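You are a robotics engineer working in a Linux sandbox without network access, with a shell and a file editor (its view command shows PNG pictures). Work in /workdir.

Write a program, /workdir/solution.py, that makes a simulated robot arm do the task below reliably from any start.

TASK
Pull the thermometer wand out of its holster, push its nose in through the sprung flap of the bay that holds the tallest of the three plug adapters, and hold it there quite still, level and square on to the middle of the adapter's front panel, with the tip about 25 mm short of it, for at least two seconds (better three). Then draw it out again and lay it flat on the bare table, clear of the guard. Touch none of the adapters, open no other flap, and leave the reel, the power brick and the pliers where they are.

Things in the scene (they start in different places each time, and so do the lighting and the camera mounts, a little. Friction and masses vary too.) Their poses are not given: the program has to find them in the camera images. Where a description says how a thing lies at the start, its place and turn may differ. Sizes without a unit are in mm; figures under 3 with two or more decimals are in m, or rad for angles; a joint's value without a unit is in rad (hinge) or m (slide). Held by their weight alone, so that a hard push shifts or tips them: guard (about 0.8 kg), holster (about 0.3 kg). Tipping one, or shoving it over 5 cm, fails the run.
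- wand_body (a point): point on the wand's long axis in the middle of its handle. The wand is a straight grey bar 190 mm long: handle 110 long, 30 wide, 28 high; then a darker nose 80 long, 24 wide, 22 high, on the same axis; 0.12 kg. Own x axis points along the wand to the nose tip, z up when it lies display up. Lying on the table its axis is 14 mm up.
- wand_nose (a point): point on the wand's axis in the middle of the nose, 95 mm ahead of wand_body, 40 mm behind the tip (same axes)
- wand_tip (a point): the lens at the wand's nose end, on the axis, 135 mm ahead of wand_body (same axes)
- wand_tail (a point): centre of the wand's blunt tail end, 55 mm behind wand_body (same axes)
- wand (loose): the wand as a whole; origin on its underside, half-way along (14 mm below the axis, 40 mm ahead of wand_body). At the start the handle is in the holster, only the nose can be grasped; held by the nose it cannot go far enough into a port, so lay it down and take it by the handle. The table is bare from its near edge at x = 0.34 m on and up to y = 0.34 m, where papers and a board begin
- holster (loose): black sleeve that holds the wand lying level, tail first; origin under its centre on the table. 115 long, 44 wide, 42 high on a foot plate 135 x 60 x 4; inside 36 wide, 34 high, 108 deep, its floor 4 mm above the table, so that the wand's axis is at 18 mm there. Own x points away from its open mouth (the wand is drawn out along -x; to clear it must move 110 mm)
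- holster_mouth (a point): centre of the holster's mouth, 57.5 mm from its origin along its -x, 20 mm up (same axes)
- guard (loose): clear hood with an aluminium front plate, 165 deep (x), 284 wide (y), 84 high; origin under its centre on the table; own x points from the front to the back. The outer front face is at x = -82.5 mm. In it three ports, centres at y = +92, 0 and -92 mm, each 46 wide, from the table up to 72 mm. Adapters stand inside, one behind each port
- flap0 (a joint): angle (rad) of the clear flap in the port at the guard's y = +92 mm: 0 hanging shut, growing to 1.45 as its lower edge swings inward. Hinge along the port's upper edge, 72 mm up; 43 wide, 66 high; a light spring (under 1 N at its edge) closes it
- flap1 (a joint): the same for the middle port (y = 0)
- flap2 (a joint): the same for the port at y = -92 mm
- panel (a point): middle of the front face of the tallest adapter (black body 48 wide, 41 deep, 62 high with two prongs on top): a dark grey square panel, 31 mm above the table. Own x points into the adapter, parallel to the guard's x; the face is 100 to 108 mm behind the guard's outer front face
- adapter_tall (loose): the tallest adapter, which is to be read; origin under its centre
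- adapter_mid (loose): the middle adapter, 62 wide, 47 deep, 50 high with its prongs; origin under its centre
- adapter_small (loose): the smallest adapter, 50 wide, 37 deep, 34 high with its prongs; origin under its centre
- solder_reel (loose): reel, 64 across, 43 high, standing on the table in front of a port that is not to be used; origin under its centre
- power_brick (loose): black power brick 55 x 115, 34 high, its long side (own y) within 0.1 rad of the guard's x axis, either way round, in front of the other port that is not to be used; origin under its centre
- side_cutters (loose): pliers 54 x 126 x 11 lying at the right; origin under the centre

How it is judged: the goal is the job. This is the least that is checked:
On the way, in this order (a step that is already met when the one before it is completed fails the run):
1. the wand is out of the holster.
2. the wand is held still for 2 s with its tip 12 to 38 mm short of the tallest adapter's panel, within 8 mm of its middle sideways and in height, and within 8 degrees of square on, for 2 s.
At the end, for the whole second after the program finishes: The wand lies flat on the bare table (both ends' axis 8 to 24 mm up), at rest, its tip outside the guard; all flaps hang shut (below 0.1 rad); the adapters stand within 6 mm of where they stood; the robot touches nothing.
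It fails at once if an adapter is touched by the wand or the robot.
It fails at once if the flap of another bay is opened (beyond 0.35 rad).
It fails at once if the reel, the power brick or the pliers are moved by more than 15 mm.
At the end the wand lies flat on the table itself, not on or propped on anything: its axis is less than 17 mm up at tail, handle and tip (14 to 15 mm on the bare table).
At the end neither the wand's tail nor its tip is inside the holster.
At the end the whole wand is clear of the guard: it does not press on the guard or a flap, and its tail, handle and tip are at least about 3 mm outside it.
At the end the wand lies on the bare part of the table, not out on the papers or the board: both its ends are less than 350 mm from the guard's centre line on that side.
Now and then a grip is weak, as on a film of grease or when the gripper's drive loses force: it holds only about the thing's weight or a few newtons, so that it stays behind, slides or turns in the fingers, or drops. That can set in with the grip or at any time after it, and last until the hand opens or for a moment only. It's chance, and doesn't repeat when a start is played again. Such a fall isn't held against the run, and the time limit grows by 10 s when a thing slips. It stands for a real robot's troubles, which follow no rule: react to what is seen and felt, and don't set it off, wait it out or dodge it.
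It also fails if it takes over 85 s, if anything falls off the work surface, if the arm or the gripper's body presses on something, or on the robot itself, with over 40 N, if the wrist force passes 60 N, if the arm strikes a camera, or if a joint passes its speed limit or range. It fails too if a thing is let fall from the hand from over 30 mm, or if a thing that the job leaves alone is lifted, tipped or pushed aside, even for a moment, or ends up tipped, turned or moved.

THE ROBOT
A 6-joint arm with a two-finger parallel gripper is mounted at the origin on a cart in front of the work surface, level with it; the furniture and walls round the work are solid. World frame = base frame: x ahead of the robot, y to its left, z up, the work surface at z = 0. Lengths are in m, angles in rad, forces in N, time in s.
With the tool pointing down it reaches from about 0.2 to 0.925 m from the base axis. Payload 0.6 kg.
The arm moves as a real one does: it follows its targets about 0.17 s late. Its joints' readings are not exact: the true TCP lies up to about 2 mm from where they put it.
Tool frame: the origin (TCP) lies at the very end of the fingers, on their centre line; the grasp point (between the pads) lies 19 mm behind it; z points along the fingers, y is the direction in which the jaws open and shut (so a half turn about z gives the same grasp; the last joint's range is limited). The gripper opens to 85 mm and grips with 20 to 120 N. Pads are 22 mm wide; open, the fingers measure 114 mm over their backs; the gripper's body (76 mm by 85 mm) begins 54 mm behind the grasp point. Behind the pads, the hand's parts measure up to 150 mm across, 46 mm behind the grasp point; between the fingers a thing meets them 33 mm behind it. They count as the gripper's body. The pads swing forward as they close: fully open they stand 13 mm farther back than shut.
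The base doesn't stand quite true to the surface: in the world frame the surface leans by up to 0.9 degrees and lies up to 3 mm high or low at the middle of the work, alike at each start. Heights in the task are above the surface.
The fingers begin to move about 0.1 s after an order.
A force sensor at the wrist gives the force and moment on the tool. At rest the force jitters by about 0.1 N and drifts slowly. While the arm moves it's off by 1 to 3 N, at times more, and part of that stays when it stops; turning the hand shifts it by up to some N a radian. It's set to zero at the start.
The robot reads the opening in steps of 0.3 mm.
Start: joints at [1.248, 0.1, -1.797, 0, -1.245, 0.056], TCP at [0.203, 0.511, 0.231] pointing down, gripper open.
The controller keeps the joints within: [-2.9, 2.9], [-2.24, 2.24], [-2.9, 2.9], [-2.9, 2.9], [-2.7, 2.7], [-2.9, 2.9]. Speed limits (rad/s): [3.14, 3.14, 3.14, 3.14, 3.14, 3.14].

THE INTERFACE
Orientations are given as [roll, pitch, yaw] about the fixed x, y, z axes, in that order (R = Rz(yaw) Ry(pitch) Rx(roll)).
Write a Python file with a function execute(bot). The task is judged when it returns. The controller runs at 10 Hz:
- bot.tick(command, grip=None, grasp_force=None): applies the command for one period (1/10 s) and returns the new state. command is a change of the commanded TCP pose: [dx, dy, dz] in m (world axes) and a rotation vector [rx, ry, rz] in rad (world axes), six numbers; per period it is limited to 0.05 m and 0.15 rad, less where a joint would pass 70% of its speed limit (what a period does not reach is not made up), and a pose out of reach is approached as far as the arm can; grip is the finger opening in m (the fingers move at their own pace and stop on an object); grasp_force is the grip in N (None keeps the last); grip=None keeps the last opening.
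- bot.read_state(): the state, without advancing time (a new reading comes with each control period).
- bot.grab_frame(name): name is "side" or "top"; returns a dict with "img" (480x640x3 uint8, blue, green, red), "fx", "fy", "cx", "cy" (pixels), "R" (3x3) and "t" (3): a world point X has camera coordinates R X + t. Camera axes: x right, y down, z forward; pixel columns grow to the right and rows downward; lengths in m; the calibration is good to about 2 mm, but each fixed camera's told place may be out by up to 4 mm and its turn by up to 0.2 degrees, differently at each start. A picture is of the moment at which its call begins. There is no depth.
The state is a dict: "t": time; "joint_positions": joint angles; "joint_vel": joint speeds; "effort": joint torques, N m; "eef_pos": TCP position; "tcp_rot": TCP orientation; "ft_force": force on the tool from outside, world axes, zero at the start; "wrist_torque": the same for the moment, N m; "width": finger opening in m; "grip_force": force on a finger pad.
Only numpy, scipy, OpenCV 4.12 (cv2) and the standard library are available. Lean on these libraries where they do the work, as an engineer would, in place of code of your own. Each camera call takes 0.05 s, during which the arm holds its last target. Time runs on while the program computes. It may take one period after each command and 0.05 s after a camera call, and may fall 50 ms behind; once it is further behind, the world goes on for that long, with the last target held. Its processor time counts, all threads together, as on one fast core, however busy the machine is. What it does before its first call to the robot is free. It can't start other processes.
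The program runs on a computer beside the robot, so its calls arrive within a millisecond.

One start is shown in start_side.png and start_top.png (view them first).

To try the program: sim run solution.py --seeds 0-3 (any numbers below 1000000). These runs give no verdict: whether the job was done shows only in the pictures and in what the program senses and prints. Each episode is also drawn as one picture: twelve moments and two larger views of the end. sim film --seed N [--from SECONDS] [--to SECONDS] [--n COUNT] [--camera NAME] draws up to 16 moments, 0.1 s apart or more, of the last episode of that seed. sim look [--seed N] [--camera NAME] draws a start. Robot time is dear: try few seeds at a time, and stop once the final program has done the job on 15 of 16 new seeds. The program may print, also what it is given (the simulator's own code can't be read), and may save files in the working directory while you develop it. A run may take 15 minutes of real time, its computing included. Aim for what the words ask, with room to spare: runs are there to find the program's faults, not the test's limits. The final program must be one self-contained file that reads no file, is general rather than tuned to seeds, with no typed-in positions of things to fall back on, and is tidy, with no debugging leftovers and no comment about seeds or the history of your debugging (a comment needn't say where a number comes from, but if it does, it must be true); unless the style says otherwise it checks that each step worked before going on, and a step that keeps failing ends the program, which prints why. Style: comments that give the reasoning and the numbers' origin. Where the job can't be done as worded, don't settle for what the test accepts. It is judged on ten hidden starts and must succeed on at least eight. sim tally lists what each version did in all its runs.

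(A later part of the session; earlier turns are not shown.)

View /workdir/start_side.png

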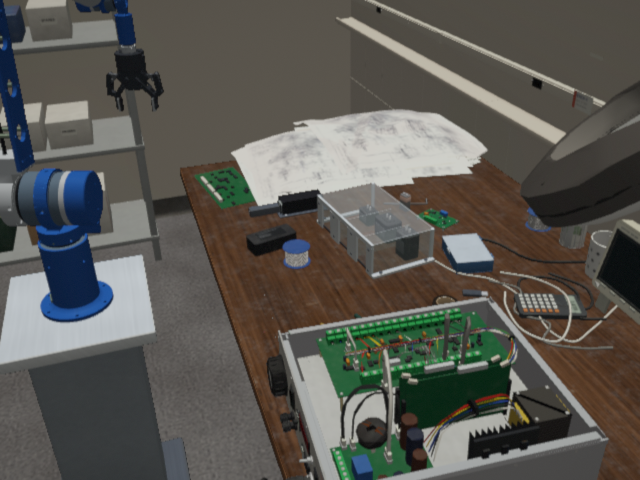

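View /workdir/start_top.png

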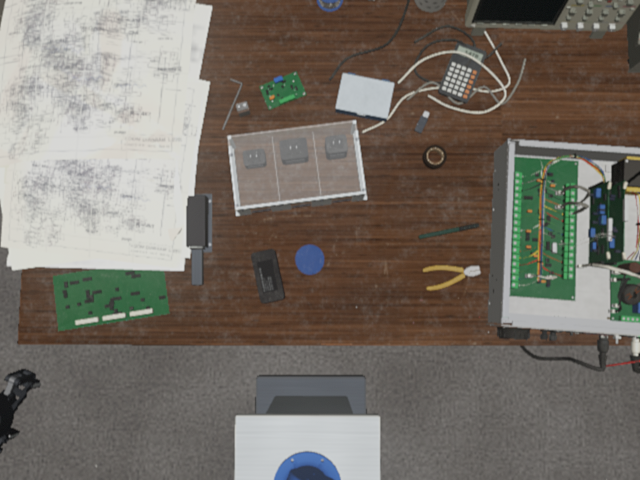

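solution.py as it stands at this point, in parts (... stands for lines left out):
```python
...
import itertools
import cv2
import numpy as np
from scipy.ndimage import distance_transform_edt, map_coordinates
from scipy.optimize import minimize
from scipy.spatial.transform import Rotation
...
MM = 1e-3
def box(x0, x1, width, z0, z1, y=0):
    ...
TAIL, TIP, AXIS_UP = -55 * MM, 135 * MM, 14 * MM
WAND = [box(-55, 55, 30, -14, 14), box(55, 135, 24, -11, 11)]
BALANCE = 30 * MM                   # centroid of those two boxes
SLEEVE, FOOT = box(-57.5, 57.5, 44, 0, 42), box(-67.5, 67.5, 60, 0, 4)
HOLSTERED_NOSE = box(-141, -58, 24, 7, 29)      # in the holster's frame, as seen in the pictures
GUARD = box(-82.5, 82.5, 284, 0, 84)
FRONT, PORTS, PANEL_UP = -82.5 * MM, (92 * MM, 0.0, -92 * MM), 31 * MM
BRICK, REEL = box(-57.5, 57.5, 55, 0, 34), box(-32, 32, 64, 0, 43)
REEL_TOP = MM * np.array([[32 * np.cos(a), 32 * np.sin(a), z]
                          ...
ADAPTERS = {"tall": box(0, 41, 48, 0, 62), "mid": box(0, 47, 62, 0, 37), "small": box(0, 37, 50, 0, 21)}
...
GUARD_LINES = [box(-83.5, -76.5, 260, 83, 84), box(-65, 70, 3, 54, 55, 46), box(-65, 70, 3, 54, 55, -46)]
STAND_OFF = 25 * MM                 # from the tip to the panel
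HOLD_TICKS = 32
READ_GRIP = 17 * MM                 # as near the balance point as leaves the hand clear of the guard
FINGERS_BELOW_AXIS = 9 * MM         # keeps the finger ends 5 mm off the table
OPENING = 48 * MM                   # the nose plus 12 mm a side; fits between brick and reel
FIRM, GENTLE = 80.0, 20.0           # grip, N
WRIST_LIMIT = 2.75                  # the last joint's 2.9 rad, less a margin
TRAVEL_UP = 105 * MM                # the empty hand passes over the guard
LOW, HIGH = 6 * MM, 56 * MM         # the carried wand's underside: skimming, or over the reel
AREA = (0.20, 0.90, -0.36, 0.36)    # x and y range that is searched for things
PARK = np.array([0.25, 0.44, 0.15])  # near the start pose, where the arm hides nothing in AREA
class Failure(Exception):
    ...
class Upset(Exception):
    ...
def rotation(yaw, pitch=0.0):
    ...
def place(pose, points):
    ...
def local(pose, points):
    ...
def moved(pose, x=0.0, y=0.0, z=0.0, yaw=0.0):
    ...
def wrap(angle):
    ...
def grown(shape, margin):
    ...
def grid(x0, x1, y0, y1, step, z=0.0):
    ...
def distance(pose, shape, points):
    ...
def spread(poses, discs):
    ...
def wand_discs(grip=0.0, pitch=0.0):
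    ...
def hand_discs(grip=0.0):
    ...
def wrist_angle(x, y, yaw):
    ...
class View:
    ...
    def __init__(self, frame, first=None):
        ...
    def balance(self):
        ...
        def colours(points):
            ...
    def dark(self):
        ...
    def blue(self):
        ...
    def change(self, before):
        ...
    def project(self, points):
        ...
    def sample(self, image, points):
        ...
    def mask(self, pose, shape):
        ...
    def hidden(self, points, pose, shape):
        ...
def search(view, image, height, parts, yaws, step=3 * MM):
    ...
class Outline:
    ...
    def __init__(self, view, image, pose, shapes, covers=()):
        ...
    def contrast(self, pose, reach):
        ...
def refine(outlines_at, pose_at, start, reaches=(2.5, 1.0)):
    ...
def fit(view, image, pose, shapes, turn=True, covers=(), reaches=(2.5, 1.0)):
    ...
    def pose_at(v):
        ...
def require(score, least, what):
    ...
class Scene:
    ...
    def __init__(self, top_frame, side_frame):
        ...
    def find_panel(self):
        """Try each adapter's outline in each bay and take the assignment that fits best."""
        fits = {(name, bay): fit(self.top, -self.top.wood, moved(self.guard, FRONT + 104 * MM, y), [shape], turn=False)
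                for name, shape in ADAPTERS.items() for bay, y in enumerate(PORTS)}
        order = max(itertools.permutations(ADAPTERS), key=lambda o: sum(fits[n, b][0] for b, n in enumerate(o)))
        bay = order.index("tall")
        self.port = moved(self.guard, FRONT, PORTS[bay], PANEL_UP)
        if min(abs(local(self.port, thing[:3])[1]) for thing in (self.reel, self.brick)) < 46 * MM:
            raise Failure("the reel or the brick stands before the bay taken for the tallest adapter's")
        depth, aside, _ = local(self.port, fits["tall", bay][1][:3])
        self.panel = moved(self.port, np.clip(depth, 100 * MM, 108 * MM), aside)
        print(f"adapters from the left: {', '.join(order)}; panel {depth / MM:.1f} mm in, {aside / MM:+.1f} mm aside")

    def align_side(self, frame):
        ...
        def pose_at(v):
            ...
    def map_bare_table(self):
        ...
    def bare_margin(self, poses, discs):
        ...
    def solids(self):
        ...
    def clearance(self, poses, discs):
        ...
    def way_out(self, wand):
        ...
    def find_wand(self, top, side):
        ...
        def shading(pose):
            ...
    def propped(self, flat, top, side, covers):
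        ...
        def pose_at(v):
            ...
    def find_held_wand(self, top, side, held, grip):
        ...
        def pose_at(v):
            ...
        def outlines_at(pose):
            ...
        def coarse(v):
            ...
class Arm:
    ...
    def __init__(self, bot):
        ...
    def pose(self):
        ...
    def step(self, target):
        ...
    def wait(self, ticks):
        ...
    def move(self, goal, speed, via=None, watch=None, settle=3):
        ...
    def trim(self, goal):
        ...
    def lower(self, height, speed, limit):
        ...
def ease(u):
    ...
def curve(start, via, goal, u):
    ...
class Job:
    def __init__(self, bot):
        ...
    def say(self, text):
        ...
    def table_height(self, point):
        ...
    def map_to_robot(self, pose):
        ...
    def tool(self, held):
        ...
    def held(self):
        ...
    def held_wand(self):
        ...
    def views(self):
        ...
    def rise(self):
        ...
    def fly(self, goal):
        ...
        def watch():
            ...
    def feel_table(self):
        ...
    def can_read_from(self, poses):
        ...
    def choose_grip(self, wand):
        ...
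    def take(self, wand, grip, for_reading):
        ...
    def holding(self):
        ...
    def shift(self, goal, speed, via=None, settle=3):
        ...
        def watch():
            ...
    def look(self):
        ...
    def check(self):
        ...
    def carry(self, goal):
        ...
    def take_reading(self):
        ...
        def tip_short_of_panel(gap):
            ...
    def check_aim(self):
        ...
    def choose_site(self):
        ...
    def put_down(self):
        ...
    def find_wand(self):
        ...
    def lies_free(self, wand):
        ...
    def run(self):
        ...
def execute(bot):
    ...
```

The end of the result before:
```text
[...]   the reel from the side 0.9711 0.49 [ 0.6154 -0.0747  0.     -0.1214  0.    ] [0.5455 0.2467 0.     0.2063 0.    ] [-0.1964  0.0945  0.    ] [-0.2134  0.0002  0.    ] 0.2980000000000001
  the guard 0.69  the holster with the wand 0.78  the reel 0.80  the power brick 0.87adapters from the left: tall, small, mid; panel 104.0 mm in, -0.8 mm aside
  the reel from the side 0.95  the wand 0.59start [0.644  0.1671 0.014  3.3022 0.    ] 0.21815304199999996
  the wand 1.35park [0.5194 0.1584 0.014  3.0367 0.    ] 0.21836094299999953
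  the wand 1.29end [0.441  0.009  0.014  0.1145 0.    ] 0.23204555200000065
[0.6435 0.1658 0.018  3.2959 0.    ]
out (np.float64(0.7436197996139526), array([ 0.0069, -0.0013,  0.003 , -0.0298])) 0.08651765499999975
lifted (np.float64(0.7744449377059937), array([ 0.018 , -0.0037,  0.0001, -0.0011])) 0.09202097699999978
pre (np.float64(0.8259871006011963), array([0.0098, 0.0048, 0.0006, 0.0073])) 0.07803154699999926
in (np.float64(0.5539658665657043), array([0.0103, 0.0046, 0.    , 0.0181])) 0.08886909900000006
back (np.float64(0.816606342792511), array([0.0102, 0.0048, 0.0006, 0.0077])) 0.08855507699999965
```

```bash
cd /workdir; cat > hooks.py <<'E'

# ---- development logging
import pickle, time
np.set_printoptions(precision=1,suppress=True,linewidth=200)
LOG={'ticks':[],'looks':[],'finds':[],'frames':[]}
class Spy:
    def __init__(s,b): s.b=b
    def read_state(s): return s.b.read_state()
    def grab_frame(s,n):
        f=s.b.grab_frame(n); LOG['frames'].append((n,LOG['ticks'][-1]['t'] if LOG['ticks'] else 0,f)); return f
    def tick(s,*a,**k):
        st=s.b.tick(*a,**k); LOG['ticks'].append(st); return st
_fh=Scene.find_held_wand
def fh(self,top,side,held,grip):
    r=_fh(self,top,side,held,grip); LOG['looks'].append((len(LOG['frames'])-2,held,grip,r))
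    print('      look %.1f'%LOG['ticks'][-1]['t'],'%.2f'%r[0],r[1]*[1e3,1e3,1e3,57.3],'tipup %.1f'%(1e3*(r[1][2]-(TIP-grip)*r[1][3])),'est',JOB.estimate*1e3,'F %.0f'%LOG['ticks'][-1]['grip_force']); return r
Scene.find_held_wand=fh
_fw=Scene.find_wand
def fw(self,top,side):
    r=_fw(self,top,side); print('      found',r*[1e3,1e3,1e3,57.3,57.3],'clear %.0f bare %.0f'%(1e3*self.clearance(r[:4],wand_discs()),1e3*self.bare_margin(r[:4],wand_discs())),'holster',(self.holster-H0)*[1e3,1e3,1e3,57.3,57.3]); return r
Scene.find_wand=fw
def execute(bot):
    global JOB,H0
    name='/workdir/data/run_%d.pkl'%(time.time_ns()%10**9); print(name)
    try:
        JOB=Job(Spy(bot)); H0=JOB.scene.holster.copy(); JOB.run()
    except Failure as f: print('giving up',f)
    finally: pickle.dump(LOG,open(name,'wb'))
E
sed -i 's/np.clip(depth, 100 \* MM, 108 \* MM), aside)/depth, aside)/' solution.py
python3 - <<'E'
s=open('/workdir/solution.py').read()
s=s.replace('''        self.panel = moved(self.port, depth, aside)
''','''        if abs(depth - 104 * MM) > 9 * MM or abs(aside) > 9 * MM:
            raise Failure("the tallest adapter is not where the wand can reach it through the port")
        self.panel = moved(self.port, depth, aside)
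''')
open('/workdir/solution.py','w').write(s)
E
cat solution.py hooks.py > dev.py; sim run dev.py --seeds 0-3
```

```text
seed 0: ran (55.47 s, 0.67 s of it while the program computed)
  peaks (forces smoothed over 0.04 s; joint_speed as a share of its limit): {'wrist_N': 10.86, 'joint_speed': 0.51}
  printed:
    /workdir/data/run_348377050.pkl
    adapters from the left: mid, tall, small; panel 106.8 mm in, +2.5 mm aside
     12.7 s  table at +1.8 and +0.3 mm
     12.7 s  taking the wand 43 mm from its tip
          look 19.1 0.68 [ 1.4 -1.2 -0.1  0.8] tipup -0.7 est [ 0.  0. 92.] F 81
          found [466.6 221.8  14.  168.4   0. ] clear 24 bare 23 holster [-0.2 -0.1  0.   0.2  0. ]
     24.2 s  taking the wand 118 mm from its tip
          look 30.7 0.68 [ 0.2 -0.   0.   0. ] tipup -0.0 est [-0.5  1.3 17. ] F 79
          look 38.2 0.75 [ 5.8 -1.   1.3  0.6] tipup 0.0 est [-0.5  1.3 16.9] F 79
          look 41.7 0.43 [ 0.6 -0.4  1.2  0.3] tipup 0.6 est [ 2.2  0.1 14. ] F 79
     41.9 s  tip 24.3 mm short of the panel, -0.4 mm aside
          look 45.1 0.44 [ 0.1 -0.   1.1  0.5] tipup 0.1 est [ 2.4 -0.3 13.8] F 79
     45.3 s  tip 24.2 mm short of the panel, -0.4 mm aside
          look 47.4 0.75 [-0.6  0.2  1.1  0.6] tipup -0.1 est [ 2.4 -0.3 13.7] F 79
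          found [386.4  -8.4  14.   18.4   0. ] clear 17 bare 24 holster [-0.2 -0.   0.   0.2  0. ]
     53.9 s  done: the adapter is read and the wand lies on the bare table
seed 1: stopped at 85.00 s: out of time (85.0 s, 0.62 s of it while the program computed)
  peaks (forces smoothed over 0.04 s; joint_speed as a share of its limit): {'wrist_N': 8.8, 'joint_speed': 0.56}
  printed:
    /workdir/data/run_205408515.pkl
    adapters from the left: tall, small, mid; panel 104.0 mm in, -0.8 mm aside
     11.9 s  table at +1.6 and +0.9 mm
     11.9 s  taking the wand 43 mm from its tip
          look 18.3 0.77 [ 1.7 -1.7  3.  -1.5] tipup 4.2 est [ 0.  0. 92.] F 80
          found [514.3 116.5  14.  160.5   0. ] clear 25 bare 18 holster [-0.3  0.2  0.  -0.1  0. ]
     24.3 s  taking the wand 118 mm from its tip
          look 30.6 0.62 [ 1.4 -2.1  0.3 -0.3] tipup 1.0 est [-1.   1.5 17. ] F 80
          look 36.8 0.81 [-12.1   2.2   2.2   0.6] tipup 0.8 est [ 1.7  2.7 13.6] F 80
          look 40.5 0.54 [ 0.4 -0.4  3.5 -1.2] tipup 6.0 est [-4.3  4.1 19.8] F 80
     42.7 s  the wand has slid +0 mm, sunk -3 mm and tipped -1 degrees
          look 42.8 0.82 [-0.5 -0.1  2.1  0.6] tipup 0.9 est [-4.3  4.1 19.4] F 80
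          found [403.4  30.   14.    1.    0. ] clear 38 bare 38 holster [-0.3  0.2  0.  -0.1  0. ]
     49.0 s  taking the wand 118 mm from its tip
          look 54.5 0.84 [-1.   0.2  2.   0.3] tipup 1.4 est [-4.6  4.  17. ] F 79
          look 56.5 0.83 [ 0.1 -0.2  2.1  0.2] tipup 1.7 est [-5.   4.2 17.5] F 79
          look 59.9 0.55 [ 1.  -0.2  0.6  1.8] tipup -3.0 est [-4.9  4.  17.5] F 79
     60.1 s  tip 23.9 mm short of the panel, +0.2 mm aside
          look 63.3 0.55 [-0.4 -0.3  3.2 -0.9] tipup 5.0 est [-4.5  3.9 17. ] F 79
     65.5 s  the wand has slid -0 mm, sunk -3 mm and tipped -1 degrees
          look 65.6 0.82 [-0.6  0.1  2.1  0.2] tipup 1.7 est [-4.5  3.9 17.4] F 79
          found [402.8  28.3  14.    6.6   0. ] clear 39 bare 38 holster [-0.2  0.2  0.  -0.2  0. ]
     71.8 s  taking the wand 118 mm from its tip
          look 77.2 0.84 [-0.4  0.2  2.   0.3] tipup 1.4 est [-4.7  4.  17. ] F 79
          look 79.2 0.83 [-0.1 -0.1  2.1  0.2] tipup 1.7 est [-5.   4.1 17.2] F 79
          look 82.6 0.55 [ 0.7 -0.3  2.8 -0.8] tipup 4.5 est [-5.   4.1 17.2] F 79
     82.8 s  tip 24.1 mm short of the panel, +0.1 mm aside
seed 2: ran (53.98 s, 0.68 s of it while the program computed)
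  peaks (forces smoothed over 0.04 s; joint_speed as a share of its limit): {'wrist_N': 13.69, 'joint_speed': 0.53}
  printed:
    /workdir/data/run_412387476.pkl
    adapters from the left: small, tall, mid; panel 105.2 mm in, +0.6 mm aside
     12.4 s  table at +1.8 and +0.7 mm
     12.4 s  taking the wand 43 mm from its tip
          look 18.8 0.73 [ 2.2 -0.8 -0.1 -0.1] tipup -0.1 est [ 0.  0. 92.] F 81
          found [422.7 172.1  14.  129.    0. ] clear 25 bare 14 holster [-0.3 -0.1  0.   0.2  0. ]
     24.6 s  taking the wand 118 mm from its tip
          look 30.3 0.52 [ 0.9 -3.   0.2  0.3] tipup -0.5 est [-1.   0.6 17. ] F 79
          look 36.5 0.78 [ 0.2 -0.9  1.3  0.5] tipup 0.2 est [ 2.1  1.5 14.9] F 79
          look 39.9 0.42 [0.  0.1 2.6 0.1] tipup 2.3 est [ 2.1  0.8 14.8] F 79
     40.1 s  tip 24.8 mm short of the panel, +0.1 mm aside
          look 43.3 0.42 [ 0.1 -0.1  2.5  0.4] tipup 1.7 est [ 2.1  0.9 14.7] F 79
     43.5 s  tip 24.7 mm short of the panel, +0.0 mm aside
          look 45.6 0.78 [-0.1 -0.   1.5  0.6] tipup 0.3 est [ 2.1  0.8 14.7] F 79
          found [395.2 -47.3  14.  353.8   0. ] clear 20 bare 20 holster [-0.3 -0.   0.   0.2  0. ]
     52.4 s  done: the adapter is read and the wand lies on the bare table
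seed 3: ran (57.6 s, 0.6 s of it while the program computed)
  peaks (forces smoothed over 0.04 s; joint_speed as a share of its limit): {'wrist_N': 9.46, 'joint_speed': 0.53}
  printed:
    /workdir/data/run_407964869.pkl
    adapters from the left: small, mid, tall; panel 105.9 mm in, -0.0 mm aside
     13.9 s  table at +2.6 and +0.4 mm
     13.9 s  taking the wand 43 mm from its tip
          look 20.3 0.65 [ -3.1   3.4 -10.1   0.6] tipup -10.5 est [ 0.  0. 92.] F 8
     20.5 s  the wand has slid -3 mm, sunk 10 mm and tipped +1 degrees
          found [471.1 181.2  14.  172.1   0. ] clear 23 bare 24 holster [-0.3 -2.   0.  -0.2  0. ]
     26.0 s  taking the wand 118 mm from its tip
          look 32.5 0.76 [-0.4  3.  -2.8  0.3] tipup -3.3 est [ 0.  0. 17.] F 80
          look 39.8 0.70 [-0.2 -1.1  1.6  0.7] tipup 0.2 est [-0.3 -2.9 17.2] F 80
          look 43.2 0.46 [0.2 0.  2.1 0.1] tipup 1.8 est [-0.3 -3.8 17.2] F 80
     43.4 s  tip 24.5 mm short of the panel, +0.4 mm aside
          look 46.6 0.45 [ 0.1 -0.3  2.4  0.1] tipup 2.2 est [-0.2 -3.8 17.1] F 80
     46.8 s  tip 24.5 mm short of the panel, -0.3 mm aside
          look 48.9 0.69 [-0.9 -0.   1.8  0.7] tipup 0.2 est [-0.2 -4.1 17.1] F 80
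          found [ 381.  -180.6   14.    15.6    0. ] clear 37 bare 21 holster [-0.3 -2.   0.  -0.3  0. ]
     56.1 s  done: the adapter is read and the wand lies on the bare table
seed 0 drawn, picture: /workdir/pics/film_19_0.png
seed 1 drawn, picture: /workdir/pics/film_19_1.png
seed 2 drawn, picture: /workdir/pics/film_19_2.png
seed 3 drawn, picture: /workdir/pics/film_19_3.png
4 run
```

```bash
cd /workdir; cat > tk.py <<'E'
import pickle,sys,numpy as np
np.set_printoptions(precision=2,suppress=True,linewidth=200)
L=pickle.load(open(sys.argv[1],'rb'))
for s in L['ticks']:
    if float(sys.argv[2])<=s['t']<=float(sys.argv[3]): print('%.1f'%s['t'],s['eef_pos']*1e3,s['ft_force'],s['wrist_torque'],'%.1f %.1f'%(s['width']*1e3,s['grip_force']))
E
python3 tk.py data/run_407964869.pkl 16.5 23
cat > lk.py <<'E'
import pickle,sys,numpy as np,cv2,solution as S
rows=[]
for a in sys.argv[1:]:
    fn,i=a.split(':'); L=pickle.load(open(f'data/run_{fn}.pkl','rb')); F=L['frames']
    sc=S.Scene(F[0][2],F[1][2]); k,held,grip,_=L['looks'][int(i)]
    top,side=S.View(F[k][2],sc.top),S.View(F[k+1][2],sc.side)
    got=[]; O=S.Outline
    class O2(O):
        def __init__(s,*a,**k): O.__init__(s,*a,**k); got.append(s)
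    S.Outline=O2; sc_,v=sc.find_held_wand(top,side,held,grip); S.Outline=O
    print(sc_,v*1e3)
    p=S.moved(held,*v[:3]);p[4]=v[3];p=S.moved(p,-grip); row=[]
    for o in got[-2:]:
        c=o.view.project(S.place(p,[.04,0,0])).astype(int)-[55,55]
        for im in((255*(o.view.raw/255)**.7),np.dstack([o.image*160+40]*3)):
            im=cv2.resize(np.clip(im[c[1]:c[1]+110,c[0]:c[0]+110],0,255).astype(np.uint8),None,fx=4.5,fy=4.5,interpolation=cv2.INTER_CUBIC)
            for q in o.view.project(S.place(p,o.points)): cv2.circle(im,tuple(np.round((q-c+.5)*4.5-.5).astype(int)),1,(0,0,255),-1)
            row.append(im)
    rows.append(np.hstack(row))
cv2.imwrite('data/a.png',np.vstack(rows))
E
python3 lk.py 205408515:2 205408515:3 407964869:0 407964869:3
```

View /workdir/data/a.png

View /workdir/pics/film_19_3.png

```text
16.6 [479.22 241.9   18.79] [ 0.42 -1.22 -0.18] [-0.01 -0.01 -0.01] 47.9 0.0
16.7 [479.25 241.84  12.77] [ 0.17 -1.39 -0.3 ] [-0.02  0.   -0.01] 47.9 0.0
16.8 [479.52 241.96  10.84] [ 0.3  -1.31 -0.41] [-0.02  0.   -0.01] 47.9 0.0
16.9 [479.83 242.17  10.66] [ 0.23 -1.09 -0.32] [-0.02  0.   -0.01] 47.9 0.0
17.0 [479.97 242.23  10.64] [ 0.23 -1.07 -0.01] [-0.01 -0.01 -0.01] 47.9 0.0
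17.1 [479.71 241.87   9.88] [ 0.27 -1.01  0.05] [-0.02  0.   -0.01] 47.9 0.0
17.2 [479.31 241.46   9.16] [ 0.41 -0.99 -0.26] [-0.02 -0.   -0.01] 47.9 0.0
17.3 [479.24 241.36   8.92] [ 0.42 -1.19 -0.18] [-0.02 -0.   -0.01] 47.9 0.0
17.4 [479.26 241.37   8.89] [ 0.45 -1.13 -0.02] [-0.02  0.   -0.01] 47.9 0.0
17.5 [479.27 241.36   8.85] [ 0.37 -1.11 -0.12] [-0.02 -0.   -0.01] 34.7 0.0
17.6 [479.41 241.42   8.98] [-0.08 -1.57  5.46] [0.   0.01 0.03] 22.2 80.8
17.7 [479.44 241.42   8.98] [-0.39 -1.4   5.22] [-0.04 -0.01 -0.01] 22.2 80.8
17.8 [479.48 241.38   8.91] [ 0.23 -1.59  1.94] [-0.2  -0.01 -0.04] 22.2 79.5
17.9 [479.49 241.39   8.88] [ 0.63 -1.12  0.51] [-0.04 -0.05 -0.01] 23.9 9.1
18.0 [479.05 241.15   8.94] [ 0.83 -0.66  0.16] [ 0.03 -0.07  0.01] 23.9 7.2
18.1 [478.77 240.99   9.87] [ 0.09 -0.54 -0.76] [0.07 0.01 0.03] 23.9 6.9
18.2 [479.08 241.17  10.92] [ 0.5  -1.45 -0.71] [-0.03  0.02 -0.02] 23.9 6.6
18.3 [479.35 241.31  11.42] [ 0.32 -1.35 -0.69] [-0.05  0.02 -0.02] 23.9 6.5
18.4 [479.49 241.43  11.72] [ 0.4  -1.43 -0.79] [-0.07 -0.   -0.03] 23.9 6.5
18.5 [479.29 241.83  12.32] [ 0.81 -1.25 -0.74] [-0.05 -0.06 -0.02] 23.9 6.3
18.6 [476.75 241.78  12.49] [ 1.17 -1.02 -0.5 ] [-0.03 -0.08 -0.01] 23.9 6.3
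18.7 [471.58 241.22  12.44] [ 0.81 -0.81 -0.08] [-0.03 -0.11 -0.  ] 23.9 7.1
18.8 [464.35 240.43  12.39] [ 0.91 -1.2  -0.2 ] [-0.02 -0.11 -0.01] 23.9 7.1
18.9 [455.5  239.41  12.29] [ 0.76 -0.64 -0.24] [-0.03 -0.09 -0.01] 23.9 7.1
19.0 [445.41 238.24  12.21] [ 0.92 -0.94  0.27] [-0.03 -0.08 -0.01] 23.9 7.1
19.1 [434.44 236.98  12.13] [ 1.05 -1.27 -0.25] [-0.03 -0.06 -0.01] 23.9 7.1
19.2 [422.98 235.68  12.11] [ 0.51 -1.62 -0.47] [-0.02 -0.05 -0.01] 23.9 7.1
19.3 [411.33 234.38  12.1 ] [ 0.36 -1.48 -0.38] [-0.03 -0.04 -0.01] 23.9 7.1
19.4 [399.91 233.1   12.12] [ 0.4  -1.74 -0.7 ] [-0.03 -0.02 -0.01] 23.9 7.1
19.5 [389.04 231.87  12.14] [ 0.76 -1.38 -1.07] [-0.02 -0.02 -0.  ] 23.9 7.1
19.6 [379.03 230.74  12.15] [ 0.79 -0.94 -0.38] [-0.03 -0.02 -0.01] 23.9 7.1
19.7 [370.37 229.77  12.17] [ 0.65 -0.8  -0.48] [-0.02 -0.02 -0.01] 23.7 7.1
19.8 [363.26 228.97  12.18] [ 0.66 -1.93 -0.07] [-0.03 -0.03 -0.01] 23.7 7.2
19.9 [358.44 228.5   12.32] [ 0.86 -0.92  0.47] [-0.03 -0.08 -0.01] 23.7 7.4
20.0 [355.75 228.29  12.42] [ 0.55 -0.98  0.61] [-0.02 -0.09 -0.  ] 23.7 7.6
20.1 [354.67 228.09  12.3 ] [ 0.83 -0.79  0.32] [-0.  -0.1  0. ] 23.7 7.6
20.2 [354.38 227.98  12.19] [ 0.87 -0.88  0.22] [ 0.01 -0.1   0.01] 23.7 7.6
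20.3 [354.21 227.9   12.09] [ 0.76 -0.73  0.45] [ 0.03 -0.09  0.01] 23.7 7.6
20.5 [354.01 227.79  12.04] [ 0.82 -0.88  0.37] [ 0.02 -0.1   0.01] 23.7 7.6
20.6 [353.98 227.79  12.14] [ 0.76 -1.08  0.11] [-0.01 -0.08  0.  ] 23.7 7.6
20.7 [353.41 227.43  13.34] [ 0.22 -1.22 -1.  ] [ 0.01 -0.02  0.01] 23.7 7.2
20.8 [352.91 227.21  16.46] [-0.11 -1.41 -1.31] [-0.    0.02  0.01] 22.5 38.1
20.9 [353.38 227.63  20.  ] [ 0.33 -0.89 -1.22] [-0.03  0.09 -0.01] 21.3 83.3
21.0 [353.76 228.15  21.83] [ 0.55 -1.15 -1.91] [-0.04  0.09 -0.01] 21.3 83.3
21.1 [351.15 227.97  22.68] [ 0.95 -0.74 -1.59] [-0.    0.03 -0.  ] 21.3 83.3
21.2 [342.41 225.35  22.6 ] [ 1.47 -0.65 -1.57] [-0.    0.08 -0.01] 21.3 83.3
21.3 [332.31 221.23  22.56] [ 0.01 -0.86 -1.62] [-0.01  0.14 -0.01] 21.3 83.3
21.4 [326.75 216.38  22.61] [-1.26 -1.17 -1.47] [-0.01  0.19 -0.01] 21.3 83.3
21.5 [329.72 211.37  22.75] [-0.53 -0.55 -1.03] [-0.02  0.2  -0.01] 21.3 83.3
21.6 [341.68 206.74  22.99] [-0.82 -1.11 -1.23] [-0.03  0.13 -0.01] 21.3 83.3
21.7 [357.6  202.96  23.11] [ 0.2  -1.64 -0.88] [-0.02  0.04 -0.02] 21.3 83.3
21.8 [368.97 200.12  22.74] [ 1.2  -1.02 -1.53] [-0.02  0.01 -0.01] 21.3 83.3
21.9 [373.01 198.52  22.32] [ 0.77 -1.41 -1.42] [-0.02  0.06 -0.01] 21.3 83.3
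22.0 [373.64 198.06  22.3 ] [ 0.12 -1.41 -1.52] [-0.01  0.1  -0.01] 21.3 83.3
22.1 [373.81 198.15  22.41] [ 0.14 -1.36 -1.6 ] [-0.    0.09 -0.01] 21.3 83.3
22.2 [373.96 198.26  22.49] [ 0.13 -1.42 -1.48] [-0.01  0.09 -0.01] 21.3 83.3
22.3 [374.06 198.33  22.56] [ 0.11 -1.4  -1.39] [-0.    0.09 -0.02] 21.3 83.3
22.4 [374.29 198.44  21.88] [ 0.03 -1.13 -1.39] [-0.    0.09 -0.01] 21.3 83.3
22.5 [374.52 198.61  20.78] [-0.11 -1.35 -1.3 ] [-0.01  0.1  -0.01] 21.3 83.3
22.6 [374.72 198.73  19.79] [ 0.09 -1.48 -1.35] [-0.01  0.09 -0.01] 21.3 83.3
22.7 [374.64 198.69  18.68] [ 0.04 -1.74 -1.32] [-0.02  0.09 -0.01] 21.3 83.3
22.8 [374.43 198.56  17.52] [ 0.39 -1.22 -1.42] [-0.01  0.08 -0.01] 21.3 83.3
22.9 [374.38 198.53  16.55] [-0.73 -1.29  1.57] [-0.06  0.15 -0.03] 21.3 83.7
23.0 [374.59 198.64  15.96] [-1.89 -1.57  6.08] [-0.15  0.23 -0.04] 21.3 84.3
adapters from the left: tall, small, mid; panel 104.0 mm in, -0.8 mm aside
0.8128769397735596 [-12.0967916    2.18796868   2.18875631  11.16854823]
adapters from the left: tall, small, mid; panel 104.0 mm in, -0.8 mm aside
0.5389742255210876 [  0.39626844  -0.35368919   3.46308892 -21.74188732]
adapters from the left: small, mid, tall; panel 105.9 mm in, -0.0 mm aside
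0.6466512680053711 [ -3.06615327   3.4283461  -10.10639702   9.64470876]
adapters from the left: small, mid, tall; panel 105.9 mm in, -0.0 mm aside
0.46007782220840454 [0.23862306 0.01700365 2.06529249 2.27803675]
```

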